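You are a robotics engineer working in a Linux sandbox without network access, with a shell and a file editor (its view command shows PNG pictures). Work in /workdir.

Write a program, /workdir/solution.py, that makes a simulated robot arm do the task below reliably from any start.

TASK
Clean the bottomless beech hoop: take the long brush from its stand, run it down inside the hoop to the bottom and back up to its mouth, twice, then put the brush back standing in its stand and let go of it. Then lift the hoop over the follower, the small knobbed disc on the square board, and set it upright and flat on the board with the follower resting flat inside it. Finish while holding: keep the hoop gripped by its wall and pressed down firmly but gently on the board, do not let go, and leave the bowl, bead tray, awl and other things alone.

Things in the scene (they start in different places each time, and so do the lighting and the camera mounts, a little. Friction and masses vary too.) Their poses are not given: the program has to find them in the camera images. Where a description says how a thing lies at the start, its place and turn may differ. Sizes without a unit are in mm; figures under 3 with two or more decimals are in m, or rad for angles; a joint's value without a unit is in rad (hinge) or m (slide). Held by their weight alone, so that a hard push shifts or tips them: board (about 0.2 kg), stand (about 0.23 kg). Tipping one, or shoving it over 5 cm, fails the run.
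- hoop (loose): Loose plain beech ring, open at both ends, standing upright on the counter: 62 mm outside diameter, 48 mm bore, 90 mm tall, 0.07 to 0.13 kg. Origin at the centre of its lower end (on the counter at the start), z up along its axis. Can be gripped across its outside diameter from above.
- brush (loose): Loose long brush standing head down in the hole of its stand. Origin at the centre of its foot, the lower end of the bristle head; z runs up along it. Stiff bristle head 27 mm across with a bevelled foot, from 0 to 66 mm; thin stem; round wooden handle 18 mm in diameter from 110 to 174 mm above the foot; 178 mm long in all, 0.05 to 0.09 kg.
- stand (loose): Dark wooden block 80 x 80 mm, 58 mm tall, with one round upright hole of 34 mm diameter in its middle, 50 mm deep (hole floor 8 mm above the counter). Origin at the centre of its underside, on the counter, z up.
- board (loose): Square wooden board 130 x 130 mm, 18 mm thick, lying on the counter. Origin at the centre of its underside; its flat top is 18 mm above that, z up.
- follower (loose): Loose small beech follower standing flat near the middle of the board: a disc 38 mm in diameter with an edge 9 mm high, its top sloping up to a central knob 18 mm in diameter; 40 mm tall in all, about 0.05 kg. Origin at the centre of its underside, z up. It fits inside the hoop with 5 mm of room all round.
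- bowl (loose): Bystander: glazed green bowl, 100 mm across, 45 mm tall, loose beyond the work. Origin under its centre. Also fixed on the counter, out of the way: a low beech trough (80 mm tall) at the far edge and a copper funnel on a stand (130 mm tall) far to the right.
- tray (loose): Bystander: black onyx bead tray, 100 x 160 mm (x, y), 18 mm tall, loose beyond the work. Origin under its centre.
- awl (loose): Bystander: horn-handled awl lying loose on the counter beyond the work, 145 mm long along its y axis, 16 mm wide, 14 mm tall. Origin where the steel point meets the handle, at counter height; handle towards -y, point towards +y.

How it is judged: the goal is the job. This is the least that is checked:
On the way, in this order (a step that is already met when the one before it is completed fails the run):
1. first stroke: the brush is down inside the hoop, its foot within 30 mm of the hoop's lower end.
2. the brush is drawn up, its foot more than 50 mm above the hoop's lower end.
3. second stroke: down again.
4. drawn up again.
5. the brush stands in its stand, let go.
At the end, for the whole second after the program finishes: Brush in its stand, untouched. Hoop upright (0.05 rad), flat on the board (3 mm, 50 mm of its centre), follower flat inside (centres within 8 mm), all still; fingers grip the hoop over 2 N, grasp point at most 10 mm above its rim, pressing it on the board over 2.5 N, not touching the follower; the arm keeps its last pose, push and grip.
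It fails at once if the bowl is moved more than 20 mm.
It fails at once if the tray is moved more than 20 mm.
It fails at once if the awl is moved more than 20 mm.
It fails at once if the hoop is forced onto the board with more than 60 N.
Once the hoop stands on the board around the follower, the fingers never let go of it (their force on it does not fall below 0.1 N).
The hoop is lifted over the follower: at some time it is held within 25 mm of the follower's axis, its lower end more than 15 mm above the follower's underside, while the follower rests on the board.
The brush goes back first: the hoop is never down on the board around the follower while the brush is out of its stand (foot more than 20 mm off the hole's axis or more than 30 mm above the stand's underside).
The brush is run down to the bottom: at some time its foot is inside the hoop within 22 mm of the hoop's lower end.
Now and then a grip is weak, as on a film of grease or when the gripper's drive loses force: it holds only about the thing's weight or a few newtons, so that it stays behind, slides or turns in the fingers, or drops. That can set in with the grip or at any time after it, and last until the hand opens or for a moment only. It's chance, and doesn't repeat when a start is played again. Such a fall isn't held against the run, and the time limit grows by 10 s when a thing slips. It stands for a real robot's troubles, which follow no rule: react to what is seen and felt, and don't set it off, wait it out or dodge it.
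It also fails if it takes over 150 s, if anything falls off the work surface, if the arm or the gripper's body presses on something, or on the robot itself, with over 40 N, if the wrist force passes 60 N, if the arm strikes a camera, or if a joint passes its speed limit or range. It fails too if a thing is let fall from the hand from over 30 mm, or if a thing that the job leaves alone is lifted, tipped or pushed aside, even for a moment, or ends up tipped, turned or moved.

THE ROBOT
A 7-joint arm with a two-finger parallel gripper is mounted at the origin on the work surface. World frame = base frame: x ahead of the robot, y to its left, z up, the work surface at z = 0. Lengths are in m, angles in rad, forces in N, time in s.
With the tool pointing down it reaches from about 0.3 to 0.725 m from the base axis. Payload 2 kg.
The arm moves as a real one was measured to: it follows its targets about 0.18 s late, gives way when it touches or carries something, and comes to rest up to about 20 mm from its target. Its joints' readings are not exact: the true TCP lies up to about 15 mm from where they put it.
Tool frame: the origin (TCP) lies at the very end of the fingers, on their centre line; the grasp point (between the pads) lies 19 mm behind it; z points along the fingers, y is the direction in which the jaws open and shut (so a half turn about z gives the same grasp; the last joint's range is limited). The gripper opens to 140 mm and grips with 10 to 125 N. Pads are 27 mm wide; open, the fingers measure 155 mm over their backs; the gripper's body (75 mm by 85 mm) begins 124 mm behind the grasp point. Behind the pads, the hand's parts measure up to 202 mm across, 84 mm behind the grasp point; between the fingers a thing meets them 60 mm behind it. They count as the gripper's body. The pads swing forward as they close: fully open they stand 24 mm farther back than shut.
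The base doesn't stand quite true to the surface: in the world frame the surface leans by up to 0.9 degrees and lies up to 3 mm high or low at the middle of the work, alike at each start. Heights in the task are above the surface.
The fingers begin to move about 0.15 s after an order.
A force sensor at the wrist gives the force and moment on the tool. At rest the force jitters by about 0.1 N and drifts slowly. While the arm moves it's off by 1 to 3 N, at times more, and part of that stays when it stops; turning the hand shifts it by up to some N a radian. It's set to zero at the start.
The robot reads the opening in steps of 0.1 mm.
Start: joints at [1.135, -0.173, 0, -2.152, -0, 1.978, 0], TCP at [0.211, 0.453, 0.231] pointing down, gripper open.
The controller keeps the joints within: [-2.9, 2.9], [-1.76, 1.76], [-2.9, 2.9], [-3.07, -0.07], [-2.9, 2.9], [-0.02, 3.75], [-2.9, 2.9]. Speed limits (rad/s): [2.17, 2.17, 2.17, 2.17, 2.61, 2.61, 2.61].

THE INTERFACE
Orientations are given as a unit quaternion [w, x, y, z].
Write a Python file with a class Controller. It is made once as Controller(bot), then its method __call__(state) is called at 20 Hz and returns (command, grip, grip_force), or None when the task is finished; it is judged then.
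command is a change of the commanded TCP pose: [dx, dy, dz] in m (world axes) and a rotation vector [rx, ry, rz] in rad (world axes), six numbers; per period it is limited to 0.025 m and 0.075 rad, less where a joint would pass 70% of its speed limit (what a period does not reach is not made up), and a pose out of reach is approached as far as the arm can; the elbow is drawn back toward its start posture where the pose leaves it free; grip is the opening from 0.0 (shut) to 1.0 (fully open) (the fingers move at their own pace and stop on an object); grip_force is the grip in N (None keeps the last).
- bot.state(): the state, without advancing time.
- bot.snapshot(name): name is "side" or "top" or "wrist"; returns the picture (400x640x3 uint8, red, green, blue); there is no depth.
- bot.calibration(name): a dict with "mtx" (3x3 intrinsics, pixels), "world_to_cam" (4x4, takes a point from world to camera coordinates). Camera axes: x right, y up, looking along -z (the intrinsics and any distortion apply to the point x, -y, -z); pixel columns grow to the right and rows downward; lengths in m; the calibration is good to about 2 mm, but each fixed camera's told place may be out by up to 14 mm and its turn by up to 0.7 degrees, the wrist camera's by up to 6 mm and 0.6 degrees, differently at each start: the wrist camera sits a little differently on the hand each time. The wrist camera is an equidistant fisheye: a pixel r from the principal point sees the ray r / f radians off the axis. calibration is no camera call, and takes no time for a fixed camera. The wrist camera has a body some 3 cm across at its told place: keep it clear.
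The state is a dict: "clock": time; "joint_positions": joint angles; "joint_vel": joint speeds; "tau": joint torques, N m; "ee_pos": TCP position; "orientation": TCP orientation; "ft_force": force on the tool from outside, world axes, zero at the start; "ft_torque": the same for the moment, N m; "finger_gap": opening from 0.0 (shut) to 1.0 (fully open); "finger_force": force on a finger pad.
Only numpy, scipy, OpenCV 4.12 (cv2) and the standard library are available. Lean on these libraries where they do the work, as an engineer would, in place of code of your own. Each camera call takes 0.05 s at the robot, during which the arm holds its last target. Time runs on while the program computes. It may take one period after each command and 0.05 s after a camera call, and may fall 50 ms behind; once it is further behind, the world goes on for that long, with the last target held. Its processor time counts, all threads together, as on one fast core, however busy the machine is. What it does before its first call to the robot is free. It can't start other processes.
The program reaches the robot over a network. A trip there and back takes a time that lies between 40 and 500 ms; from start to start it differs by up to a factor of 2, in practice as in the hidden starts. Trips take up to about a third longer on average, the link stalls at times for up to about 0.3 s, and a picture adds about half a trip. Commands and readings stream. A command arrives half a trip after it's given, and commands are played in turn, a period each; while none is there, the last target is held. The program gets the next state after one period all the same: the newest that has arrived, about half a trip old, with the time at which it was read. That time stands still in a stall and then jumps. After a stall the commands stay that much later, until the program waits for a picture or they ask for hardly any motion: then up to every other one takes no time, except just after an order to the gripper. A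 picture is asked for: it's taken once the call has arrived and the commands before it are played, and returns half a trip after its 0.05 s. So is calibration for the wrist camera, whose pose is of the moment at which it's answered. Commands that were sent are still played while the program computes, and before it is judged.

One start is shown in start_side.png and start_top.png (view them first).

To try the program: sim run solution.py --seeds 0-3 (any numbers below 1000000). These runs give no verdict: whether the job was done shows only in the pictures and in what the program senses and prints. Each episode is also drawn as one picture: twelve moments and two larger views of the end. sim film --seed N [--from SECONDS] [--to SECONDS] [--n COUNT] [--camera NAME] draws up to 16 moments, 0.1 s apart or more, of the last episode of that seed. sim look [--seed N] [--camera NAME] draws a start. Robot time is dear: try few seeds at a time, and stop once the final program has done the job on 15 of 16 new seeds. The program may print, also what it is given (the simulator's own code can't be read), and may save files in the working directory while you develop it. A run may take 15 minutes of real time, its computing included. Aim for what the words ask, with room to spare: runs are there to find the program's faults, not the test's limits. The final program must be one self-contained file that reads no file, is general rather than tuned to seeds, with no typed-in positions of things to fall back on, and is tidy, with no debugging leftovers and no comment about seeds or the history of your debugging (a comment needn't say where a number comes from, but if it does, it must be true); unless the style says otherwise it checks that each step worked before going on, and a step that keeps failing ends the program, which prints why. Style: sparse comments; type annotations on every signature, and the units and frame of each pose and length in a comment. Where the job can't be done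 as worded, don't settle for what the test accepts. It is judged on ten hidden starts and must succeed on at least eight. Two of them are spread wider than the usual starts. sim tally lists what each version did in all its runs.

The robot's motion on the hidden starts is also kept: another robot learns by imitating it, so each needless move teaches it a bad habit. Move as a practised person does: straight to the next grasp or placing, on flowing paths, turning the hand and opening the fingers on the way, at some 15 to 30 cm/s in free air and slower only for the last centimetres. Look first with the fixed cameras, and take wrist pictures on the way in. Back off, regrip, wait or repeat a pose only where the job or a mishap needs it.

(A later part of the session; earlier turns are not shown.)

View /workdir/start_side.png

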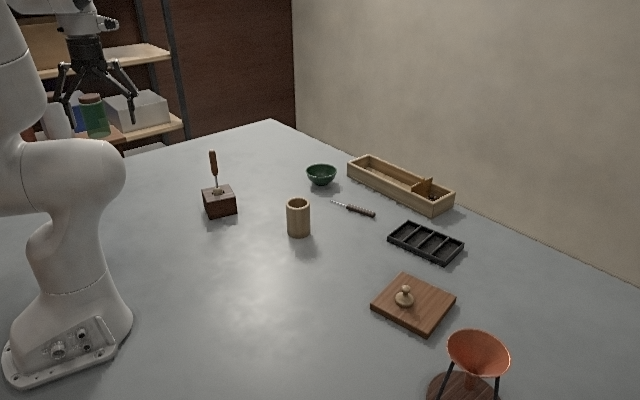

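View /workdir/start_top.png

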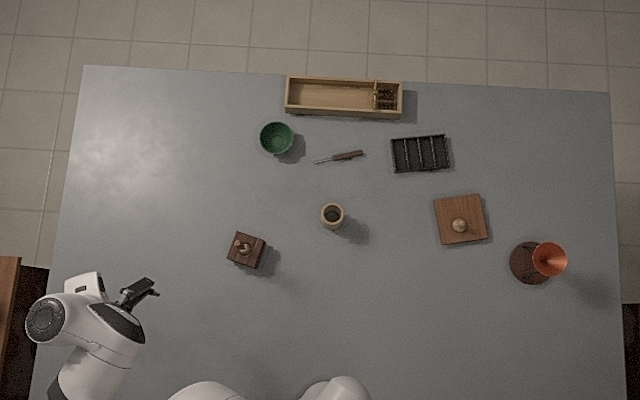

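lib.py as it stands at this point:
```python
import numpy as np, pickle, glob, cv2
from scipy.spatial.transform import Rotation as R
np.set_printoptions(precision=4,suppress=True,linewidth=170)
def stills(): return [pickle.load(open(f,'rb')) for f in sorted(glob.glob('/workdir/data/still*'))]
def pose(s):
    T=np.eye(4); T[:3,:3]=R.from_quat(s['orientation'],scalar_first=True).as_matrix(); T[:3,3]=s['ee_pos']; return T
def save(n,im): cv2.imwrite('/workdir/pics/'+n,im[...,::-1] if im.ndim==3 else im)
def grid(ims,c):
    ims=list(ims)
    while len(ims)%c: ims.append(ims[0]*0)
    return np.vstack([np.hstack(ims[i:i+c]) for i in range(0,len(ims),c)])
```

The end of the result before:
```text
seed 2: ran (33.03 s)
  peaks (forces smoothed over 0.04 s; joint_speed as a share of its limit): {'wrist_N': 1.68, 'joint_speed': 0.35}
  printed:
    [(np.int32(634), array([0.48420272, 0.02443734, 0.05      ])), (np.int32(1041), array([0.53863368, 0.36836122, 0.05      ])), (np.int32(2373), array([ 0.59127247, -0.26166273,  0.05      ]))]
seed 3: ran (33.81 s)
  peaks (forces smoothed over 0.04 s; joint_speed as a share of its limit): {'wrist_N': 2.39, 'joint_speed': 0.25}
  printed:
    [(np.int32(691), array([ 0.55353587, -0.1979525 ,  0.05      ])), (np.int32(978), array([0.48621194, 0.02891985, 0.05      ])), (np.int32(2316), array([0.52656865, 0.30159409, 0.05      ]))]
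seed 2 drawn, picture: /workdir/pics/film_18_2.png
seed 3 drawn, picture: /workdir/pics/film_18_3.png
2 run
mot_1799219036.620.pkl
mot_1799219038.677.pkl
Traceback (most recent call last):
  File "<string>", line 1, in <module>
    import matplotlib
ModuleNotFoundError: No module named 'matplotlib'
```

```bash
cd /workdir; cat >> lib.py <<'E'
def plot(name,panels,W=1700,H=220):
    out=[]
    for title,series in panels:
        im=np.full((H,W,3),255,np.uint8)
        t0=min(np.min(t) for t,y in series); t1=max(np.max(t) for t,y in series)
        lo=min(np.nanmin(y) for t,y in series); hi=max(np.nanmax(y) for t,y in series)+1e-9
        X=lambda t:(50+(np.asarray(t)-t0)/(t1-t0)*(W-60)); Y=lambda y:(H-15-(np.asarray(y)-lo)/(hi-lo)*(H-30))
        for t in range(int(t0)+1,int(t1)+1):
            cv2.line(im,(int(X(t)),0),(int(X(t)),H),(230,)*3); cv2.putText(im,str(t),(int(X(t)),H-2),0,.35,(0,0,0))
        st=10**np.floor(np.log10((hi-lo)/2)); st*= 5 if (hi-lo)/st>12 else 1
        for y in np.arange(np.ceil(lo/st)*st,hi,st):
            cv2.line(im,(50,int(Y(y))),(W,int(Y(y))),(215,)*3); cv2.putText(im,f'{y:.4g}' if abs(y)>1e-9 else '0',(2,int(Y(y))+3),0,.35,(0,0,0))
        for (t,y),c in zip(series,[(220,0,0),(0,150,0),(0,0,230),(0,0,0),(200,0,200),(0,170,170),(200,150,0)]):
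            cv2.polylines(im,[(np.c_[X(t),Y(y)]*8).astype(np.int32)],False,c,1,cv2.LINE_AA,3)
        cv2.putText(im,title,(60,12),0,.5,(0,0,0)); out.append(im)
    save(name,np.vstack(out))
E
cat > t2.py <<'E'
from lib import *
P=[];ims=[]
for f in sorted(glob.glob('data/mot*')):
    log,pics=pickle.load(open(f,'rb'))
    t=np.arange(len(log))*.05
    p=np.array([l[0]['ee_pos'] for l in log]); c=np.array([l[1] for l in log])
    e=np.array([(R.from_quat(l[0]['orientation'],scalar_first=True)*R.from_quat(l[2]).inv()).as_rotvec() for l in log])
    F=np.array([l[0]['ft_force'] for l in log]); ck=np.array([l[0]['clock'] for l in log])
    P+=[('err mm',[(t,np.clip((p-c)[:,i]*1e3,-25,25)) for i in range(3)]),('rot err deg',[(t,np.clip(np.degrees(e[:,i]),-3,3)) for i in range(3)]),('F',[(t,F[:,i]) for i in range(3)])]
    m=(t>3)&(t<13.5)
    P+=[('steps',[(t[m],np.clip((p-p[m][10])[m,i]*1e3,-10,10)) for i in range(3)]+[(t[m],np.clip((c-c[m][10])[m,i]*1e3,-10,10)) for i in range(3)])]
    print(np.diff(ck)[:90])
    ims+=[x[1] for x in pics[2:]]+[pics[0][1]]
plot('a.png',P,H=200); save('b.png',grid(ims,3))
E
python3 t2.py
```

View /workdir/pics/a.png

View /workdir/pics/b.png

```text
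[1.325  0.0417 0.0083 0.05   0.05   0.05   0.0667 0.05   0.05   0.05   0.0666 0.05   0.05   0.05   0.     0.0167 0.05   0.05   0.05   0.1    0.05   0.05   0.1    0.05
 0.05   0.0417 0.05   0.05   0.05   0.0666 0.05   0.05   0.05   0.025  0.05   0.05   0.05   0.0667 0.05   0.05   0.05   0.0333 0.05   0.05   0.05   0.025  0.0417 0.05
 0.05   0.05   0.1083 0.05   0.0417 0.05   0.05   0.05   0.0417 0.05   0.05   0.05   0.05   0.     0.05   0.05   0.05   0.1    0.05   0.05   0.0416 0.05   0.9334 0.0083
 0.05   0.05   0.05   0.0417 0.05   0.05   0.05   0.1333 0.05   0.05   0.0083 0.05   0.05   0.05   0.0834 0.05   0.05   0.05  ]
[1.125  0.0833 0.05   0.0334 0.0416 0.05   0.05   0.05   0.05   0.05   0.05   0.05   0.05   0.0584 0.05   0.05   0.0416 0.05   0.05   0.05   0.0167 0.     0.05   0.05
 0.05   0.1583 0.0417 0.05   0.05   0.05   0.05   0.05   0.0583 0.05   0.05   0.05   0.     0.025  0.05   0.05   0.1    0.05   0.05   0.0417 0.05   0.05   0.0583 0.05
 0.05   0.0167 0.025  0.05   0.05   0.1167 0.05   0.0333 0.05   0.05   0.05   0.075  0.05   0.05   0.0417 0.05   0.05   0.0666 0.05   0.05   0.0417 0.05   0.75   0.05
 0.05   0.1083 0.05   0.05   0.     0.025  0.05   0.05   0.075  0.05   0.05   0.0584 0.05   0.05   0.0833 0.05   0.05   0.05  ]
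```

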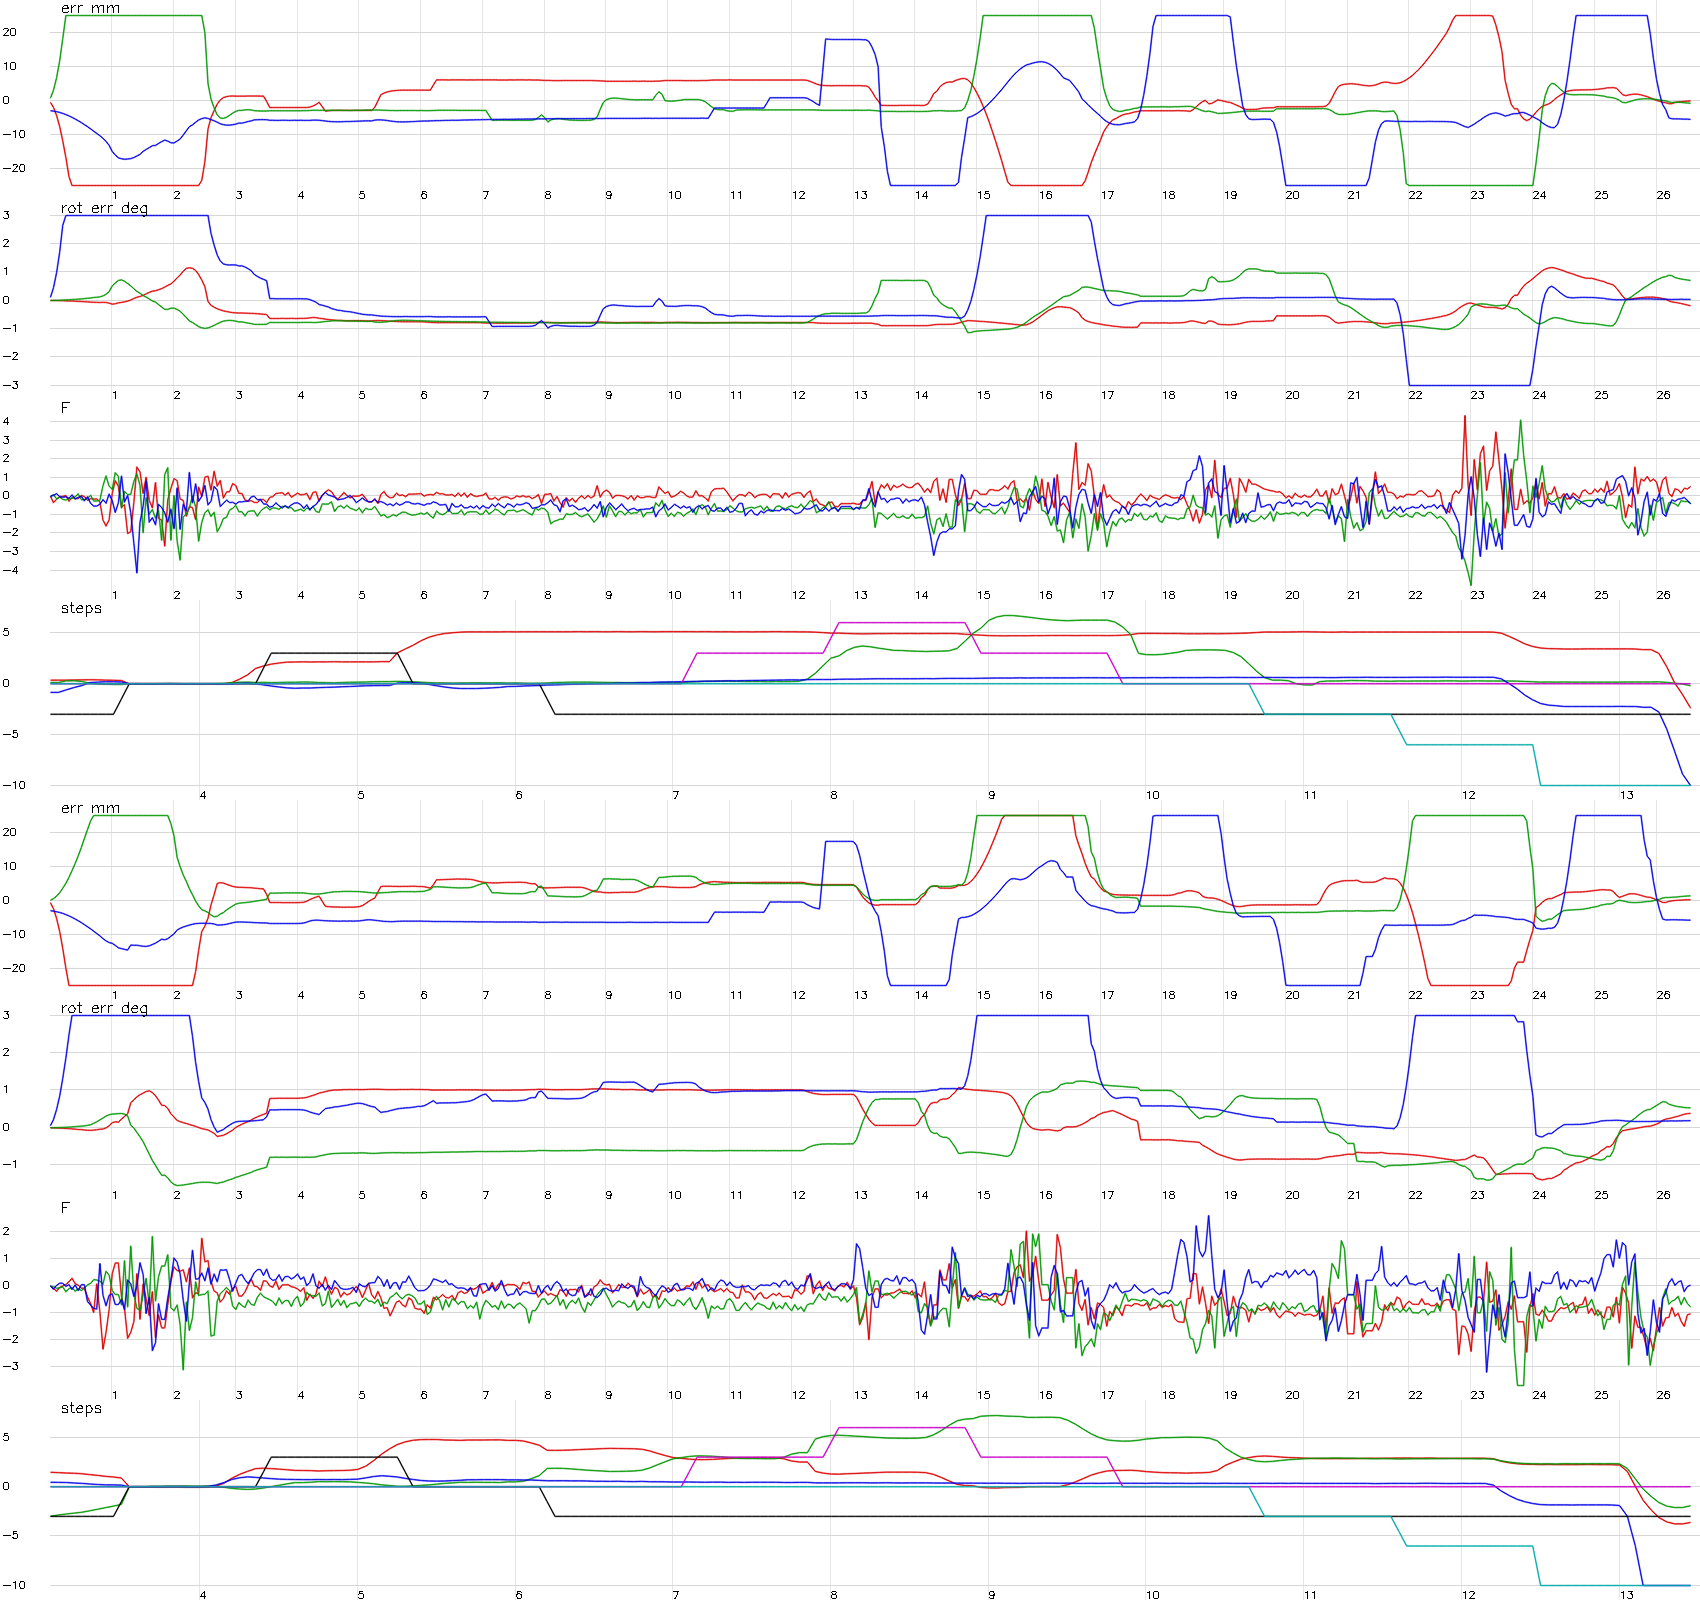

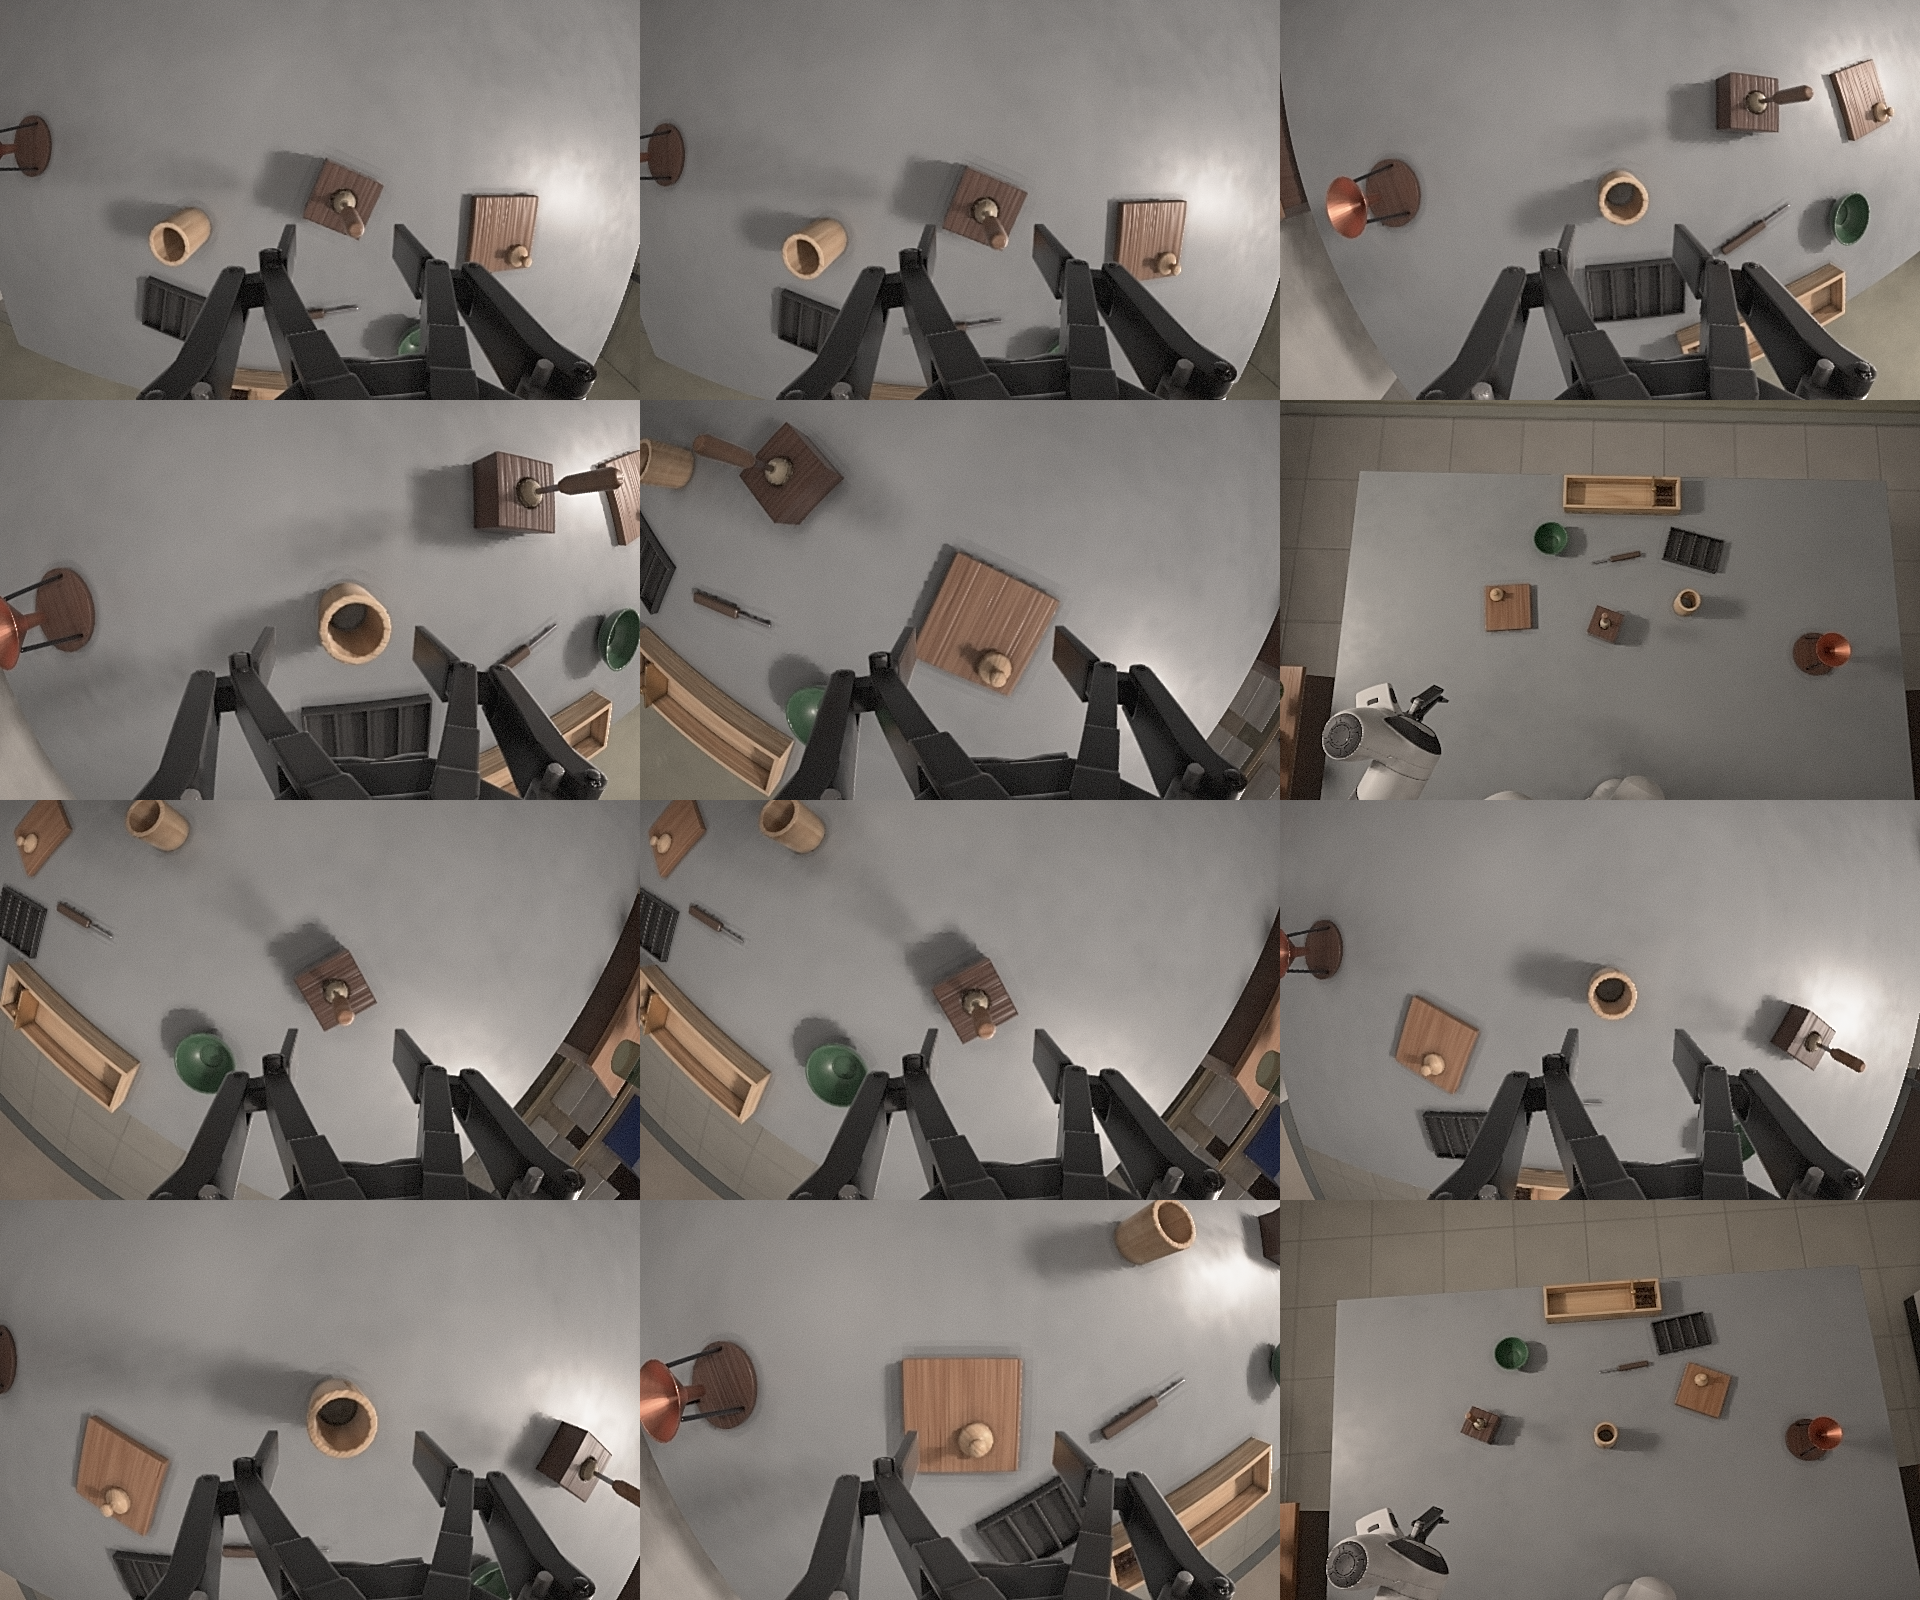

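```bash
cd /workdir; cat >> lib.py <<'E'
DH=[(0,.333,0),(0,0,-np.pi/2),(0,.316,np.pi/2),(.0825,0,np.pi/2),(-.0825,.384,-np.pi/2),(0,0,np.pi/2),(.088,0,np.pi/2)]
def fk(q,tool=np.eye(4)):
    T=np.eye(4);Z=[];O=[]
    for (a,d,al),th in zip(DH,q):
        c,s,ca,sa=np.cos(th),np.sin(th),np.cos(al),np.sin(al)
        T=T@np.array([[c,-s,0,a],[s*ca,c*ca,-sa,-d*sa],[s*sa,c*sa,ca,d*ca],[0,0,0,1]]);Z.append(T[:3,2]);O.append(T[:3,3])
    T=T@tool; Z=np.array(Z);O=np.array(O)
    return T,np.vstack([np.cross(Z,T[:3,3]-O).T,Z.T])
E
cat > t3.py <<'E'
from lib import *
P=[]
for f in sorted(glob.glob('data/mot*')):
    log,pics=pickle.load(open(f,'rb'))
    for k in (0,100,400): print(np.linalg.inv(fk(log[k][0]['joint_positions'])[0])@pose(log[k][0]))
    t=np.arange(len(log))*.05
    q=np.array([l[0]['joint_positions'] for l in log]);tau=np.array([l[0]['tau'] for l in log]);v=np.array([l[0]['joint_vel'] for l in log])
    P+=[('q1357',[(t,q[:,i]) for i in (0,2,4,6)]),('v246',[(t,np.clip(v[:,i],-.1,.1)) for i in (1,3,5)]),('v1357',[(t,np.clip(v[:,i],-.1,.1)) for i in (0,2,4,6)]),('tau1357',[(t,np.clip(tau[:,i],-4,4)) for i in (0,2,4,6)])]
plot('a.png',P,H=200)
E
python3 t3.py
```

View /workdir/pics/a.png

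```text
[[ 1.      0.     -0.     -0.    ]
 [-0.      1.     -0.     -0.    ]
 [ 0.      0.      1.      0.3509]
 [ 0.      0.      0.      1.    ]]
[[ 1.      0.      0.      0.    ]
 [-0.      1.     -0.     -0.    ]
 [-0.      0.      1.      0.3509]
 [ 0.      0.      0.      1.    ]]
[[ 1.     -0.     -0.     -0.    ]
 [ 0.      1.     -0.     -0.    ]
 [ 0.      0.      1.      0.3509]
 [ 0.      0.      0.      1.    ]]
[[ 1.      0.     -0.      0.    ]
 [-0.      1.     -0.     -0.    ]
 [ 0.      0.      1.      0.3509]
 [ 0.      0.      0.      1.    ]]
[[ 1.     -0.     -0.      0.    ]
 [ 0.      1.     -0.     -0.    ]
 [ 0.      0.      1.      0.3509]
 [ 0.      0.      0.      1.    ]]
[[ 1.      0.     -0.     -0.    ]
 [-0.      1.     -0.     -0.    ]
 [ 0.      0.      1.      0.3509]
 [ 0.      0.      0.      1.    ]]
```

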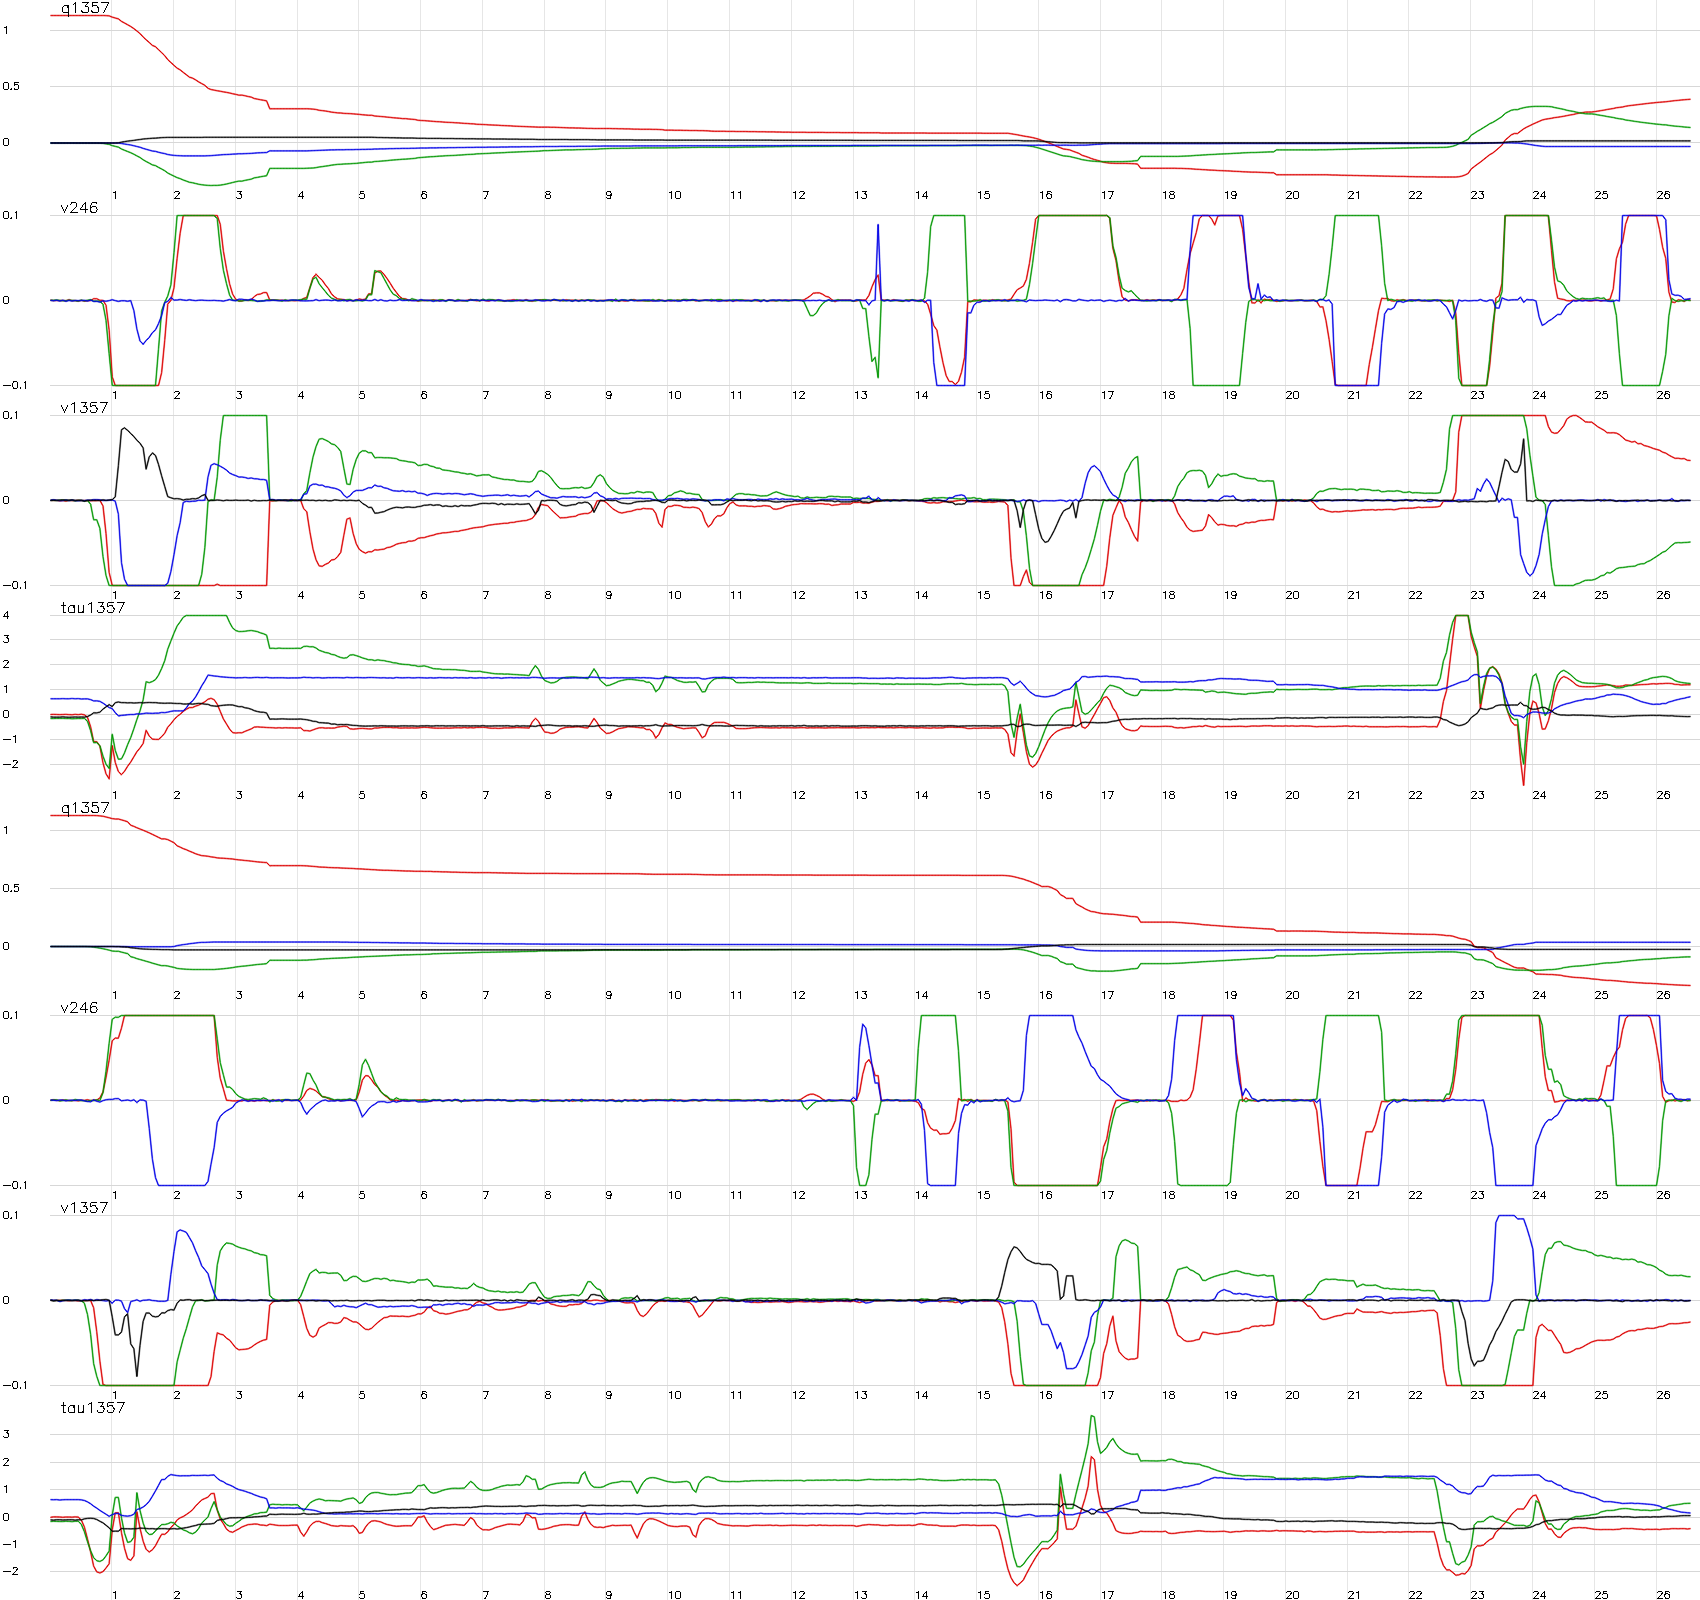

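```bash
cd /workdir; cat >> lib.py <<'E'
TOOL=np.eye(4);TOOL[2,3]=.3509
Q0=np.array([1.135,-0.173,0,-2.152,0,1.978,0])
E
cat > t4.py <<'E'
from lib import *
def targets(log,k,w):
    q=Q0.copy();Q=[]
    for l in log:
        for it in range(3):
            T,J=fk(q,TOOL); e=np.r_[l[1]-T[:3,3],(R.from_quat(l[2])*R.from_matrix(T[:3,:3]).inv()).as_rotvec()]
            Ji=np.linalg.pinv(J); q=q+Ji@e+(it==0)*(np.eye(7)-Ji@J)@(k*w*(Q0-q))
        Q.append(q)
    return np.array(Q)
P=[]
for f,dl in zip(sorted(glob.glob('data/mot*')),(14,12)):
    log,pics=pickle.load(open(f,'rb'))
    t=np.arange(len(log))*.05
    q=np.array([l[0]['joint_positions'] for l in log])
    for w in ([0,0,1,0,0,0,0],[0,1,1,1,1,1,1],[0,0,1,0,1,0,0]):
      for k in (.02,.03,.04,.05,.06,.08):
        Q=targets(log,k,np.array(w)); print(w,k,np.median(abs(Q[:-dl,2]-q[dl:,2])))
    Q=targets(log,.05,np.array([0,0,1,0,0,0,0]))
    e=np.clip(Q[:-dl]-q[dl:],-.04,.04)*1e3
    P+=[('e246',[(t[dl:],e[:,i]) for i in (1,3,5)]),('e1357',[(t[dl:],e[:,i]) for i in (0,2,4,6)]),('q3',[(t[dl:],q[dl:,2]),(t[dl:],Q[:-dl,2])])]
plot('a.png',P,H=260)
E
python3 t4.py
```

View /workdir/pics/a.png

```text
[0, 0, 1, 0, 0, 0, 0] 0.02 0.04991129480357119
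[0, 0, 1, 0, 0, 0, 0] 0.03 0.011563137246310085
[0, 0, 1, 0, 0, 0, 0] 0.04 0.01677455278015768
[0, 0, 1, 0, 0, 0, 0] 0.05 0.03334448745287684
[0, 0, 1, 0, 0, 0, 0] 0.06 0.0422258274775537
[0, 0, 1, 0, 0, 0, 0] 0.08 0.05263090994521123
[0, 1, 1, 1, 1, 1, 1] 0.02 0.03885869855575459
[0, 1, 1, 1, 1, 1, 1] 0.03 0.009679265537936837
[0, 1, 1, 1, 1, 1, 1] 0.04 0.025985903899210207
[0, 1, 1, 1, 1, 1, 1] 0.05 0.037875110256775035
[0, 1, 1, 1, 1, 1, 1] 0.06 0.04563988045723717
[0, 1, 1, 1, 1, 1, 1] 0.08 0.054425622706040566
[0, 0, 1, 0, 1, 0, 0] 0.02 0.04394246224987099
[0, 0, 1, 0, 1, 0, 0] 0.03 0.009753883708477386
[0, 0, 1, 0, 1, 0, 0] 0.04 0.021441667840943552
[0, 0, 1, 0, 1, 0, 0] 0.05 0.03564560980133534
[0, 0, 1, 0, 1, 0, 0] 0.06 0.043913577591338945
[0, 0, 1, 0, 1, 0, 0] 0.08 0.053402171279939833
[0, 0, 1, 0, 0, 0, 0] 0.02 0.031642813939893794
[0, 0, 1, 0, 0, 0, 0] 0.03 0.009558679093951123
[0, 0, 1, 0, 0, 0, 0] 0.04 0.02241426216731604
[0, 0, 1, 0, 0, 0, 0] 0.05 0.03212248619675495
[0, 0, 1, 0, 0, 0, 0] 0.06 0.03975540523549677
[0, 0, 1, 0, 0, 0, 0] 0.08 0.048303593616083676
[0, 1, 1, 1, 1, 1, 1] 0.02 0.017495435730004553
[0, 1, 1, 1, 1, 1, 1] 0.03 0.01937639862259629
[0, 1, 1, 1, 1, 1, 1] 0.04 0.02711491837091505
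[0, 1, 1, 1, 1, 1, 1] 0.05 0.03665573291185056
[0, 1, 1, 1, 1, 1, 1] 0.06 0.04353968998749902
[0, 1, 1, 1, 1, 1, 1] 0.08 0.0498743939167053
[0, 0, 1, 0, 1, 0, 0] 0.02 0.026535134526924676
[0, 0, 1, 0, 1, 0, 0] 0.03 0.011634839656638005
[0, 0, 1, 0, 1, 0, 0] 0.04 0.02417008821109839
[0, 0, 1, 0, 1, 0, 0] 0.05 0.0341862647042486
[0, 0, 1, 0, 1, 0, 0] 0.06 0.041426845947541646
[0, 0, 1, 0, 1, 0, 0] 0.08 0.04906464423261296
```

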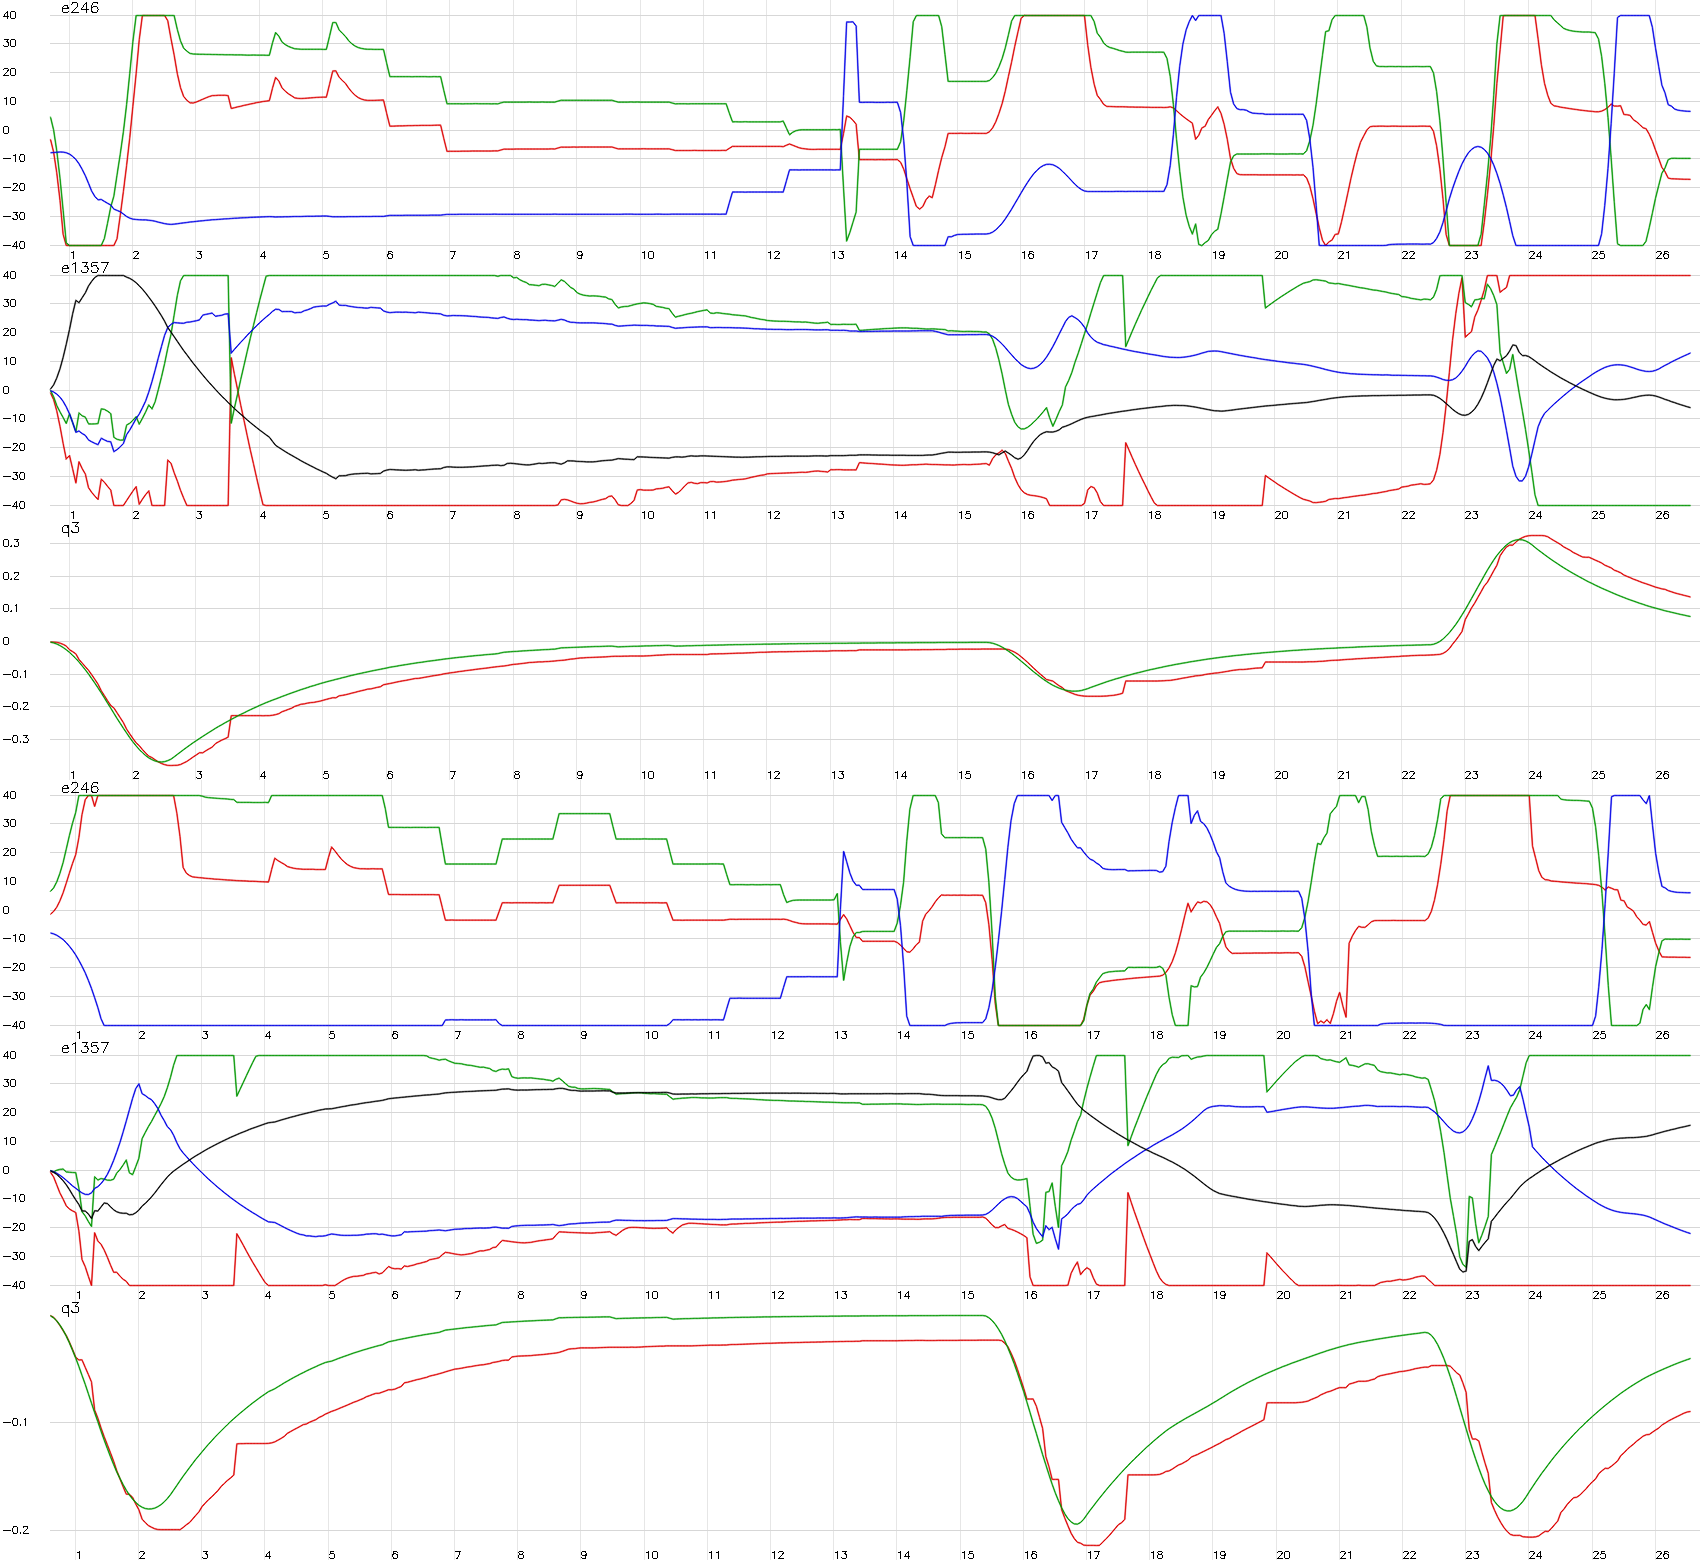

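```bash
cd /workdir; cat > t5.py <<'E'
from lib import *
from scipy.optimize import least_squares
def frames(q):
    T=np.eye(4);F=[]
    for (a,d,al),th in zip(DH,q):
        c,s,ca,sa=np.cos(th),np.sin(th),np.cos(al),np.sin(al)
        T=T@np.array([[c,-s,0,a],[s*ca,c*ca,-sa,-d*sa],[s*sa,c*sa,ca,d*ca],[0,0,0,1]]);F.append(T)
    return F
def greg(q):
    F=frames(q);Y=np.zeros((7,28));up=np.array([0,0,9.81])
    for i in range(7):
        for j in range(i+1):
            z=F[j][:3,2];Y[j,4*i]=z@np.cross(F[i][:3,3]-F[j][:3,3],up)
            for k in range(3): Y[j,4*i+1+k]=z@np.cross(F[i][:3,k],up)
    return Y
def targets(log,k,w):
    q=Q0.copy();Q=[]
    for l in log:
        for it in range(3):
            T,J=fk(q,TOOL); e=np.r_[l[1]-T[:3,3],(R.from_quat(l[2])*R.from_matrix(T[:3,:3]).inv()).as_rotvec()]
            Ji=np.linalg.pinv(J); q=q+Ji@e+(it==0)*(np.eye(7)-Ji@J)@(k*w*(Q0-q))
        Q.append(q)
    return np.array(Q)
L=[pickle.load(open(f,'rb'))[0] for f in sorted(glob.glob('data/mot*'))]
for tz in (.107,.25,.3509):
 for k in (.04,.05,.06):
  A=[];b=[];G=[];VV=[]
  for log,dl in zip(L,(14,12)):
    Q=targets(log,k,np.array([0,0,1,0,0,0,0]))
    for i in range(dl+5,len(log)):
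        s=log[i][0]
        if np.ptp([l[1] for l in log[i-dl-4:i-dl+3]],axis=0).max()>1e-6 or abs(s['joint_vel']).max()>.03 : continue
        tl=np.eye(4);tl[2,3]=tz
        q=s['joint_positions'];e=Q[i-dl]-q;J=fk(q,tl)[1]
        A.append(np.c_[np.diag(e),J[:3].T@J[:3]@e,J[3:].T@J[3:]@e,greg(q)]);b.append(s['tau'])
  A=np.vstack(A);b=np.hstack(b);x=np.linalg.lstsq(A,b,rcond=1e-7)[0]
  print(tz,k,x[:9],(A@x-b).reshape(-1,7).std(0))
E
python3 t5.py
```

```text
0.107 0.04 [ 16.8128  20.2096  50.6183  31.1121  57.4987  19.5605   8.3359 324.0108  11.6249] [0.2322 0.1973 0.3479 0.0775 0.1281 0.0431 0.0268]
0.107 0.05 [ 12.8339  26.5932  39.4094  27.2527  28.0375  23.2234  11.8104 353.0863   9.7113] [0.1605 0.107  0.3208 0.0678 0.0699 0.0291 0.0297]
0.107 0.06 [  9.9766  29.4228  30.5743  26.2018  27.1833  24.7066  13.9597 353.1414   8.5114] [0.1671 0.1073 0.3867 0.067  0.0868 0.0255 0.0568]
0.25 0.04 [ 21.1763  34.1906  43.9778  33.0139  60.0446  20.9213  19.1194 219.8619  -5.808 ] [0.3013 0.2124 0.2832 0.116  0.1461 0.0484 0.0519]
0.25 0.05 [ 16.9045  42.4864  32.8332  28.637   36.9124  24.3577  22.9762 256.6281  -8.7302] [0.2003 0.1409 0.289  0.1035 0.1002 0.0464 0.0701]
0.25 0.06 [ 13.4541  46.3022  25.3127  26.7236  35.2956  25.657   24.299  275.4882  -9.4232] [0.1952 0.1316 0.35   0.0983 0.1144 0.0491 0.1087]
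0.3509 0.04 [ 21.5379  33.258   43.2408  36.8099  60.5143  20.5405  21.546  137.6472  -9.6805] [0.3089 0.2454 0.2769 0.1384 0.1502 0.0453 0.0573]
0.3509 0.05 [ 17.5063  42.8633  31.5112  32.3409  39.295   24.0629  26.1236 170.7878 -13.8569] [0.2119 0.1787 0.2886 0.1287 0.1093 0.0435 0.082 ]
0.3509 0.06 [ 14.0835  47.3383  24.0575  30.3646  37.9392  25.35    27.6364 188.68   -15.0801] [0.2083 0.1654 0.3475 0.124  0.1236 0.0474 0.1265]
```

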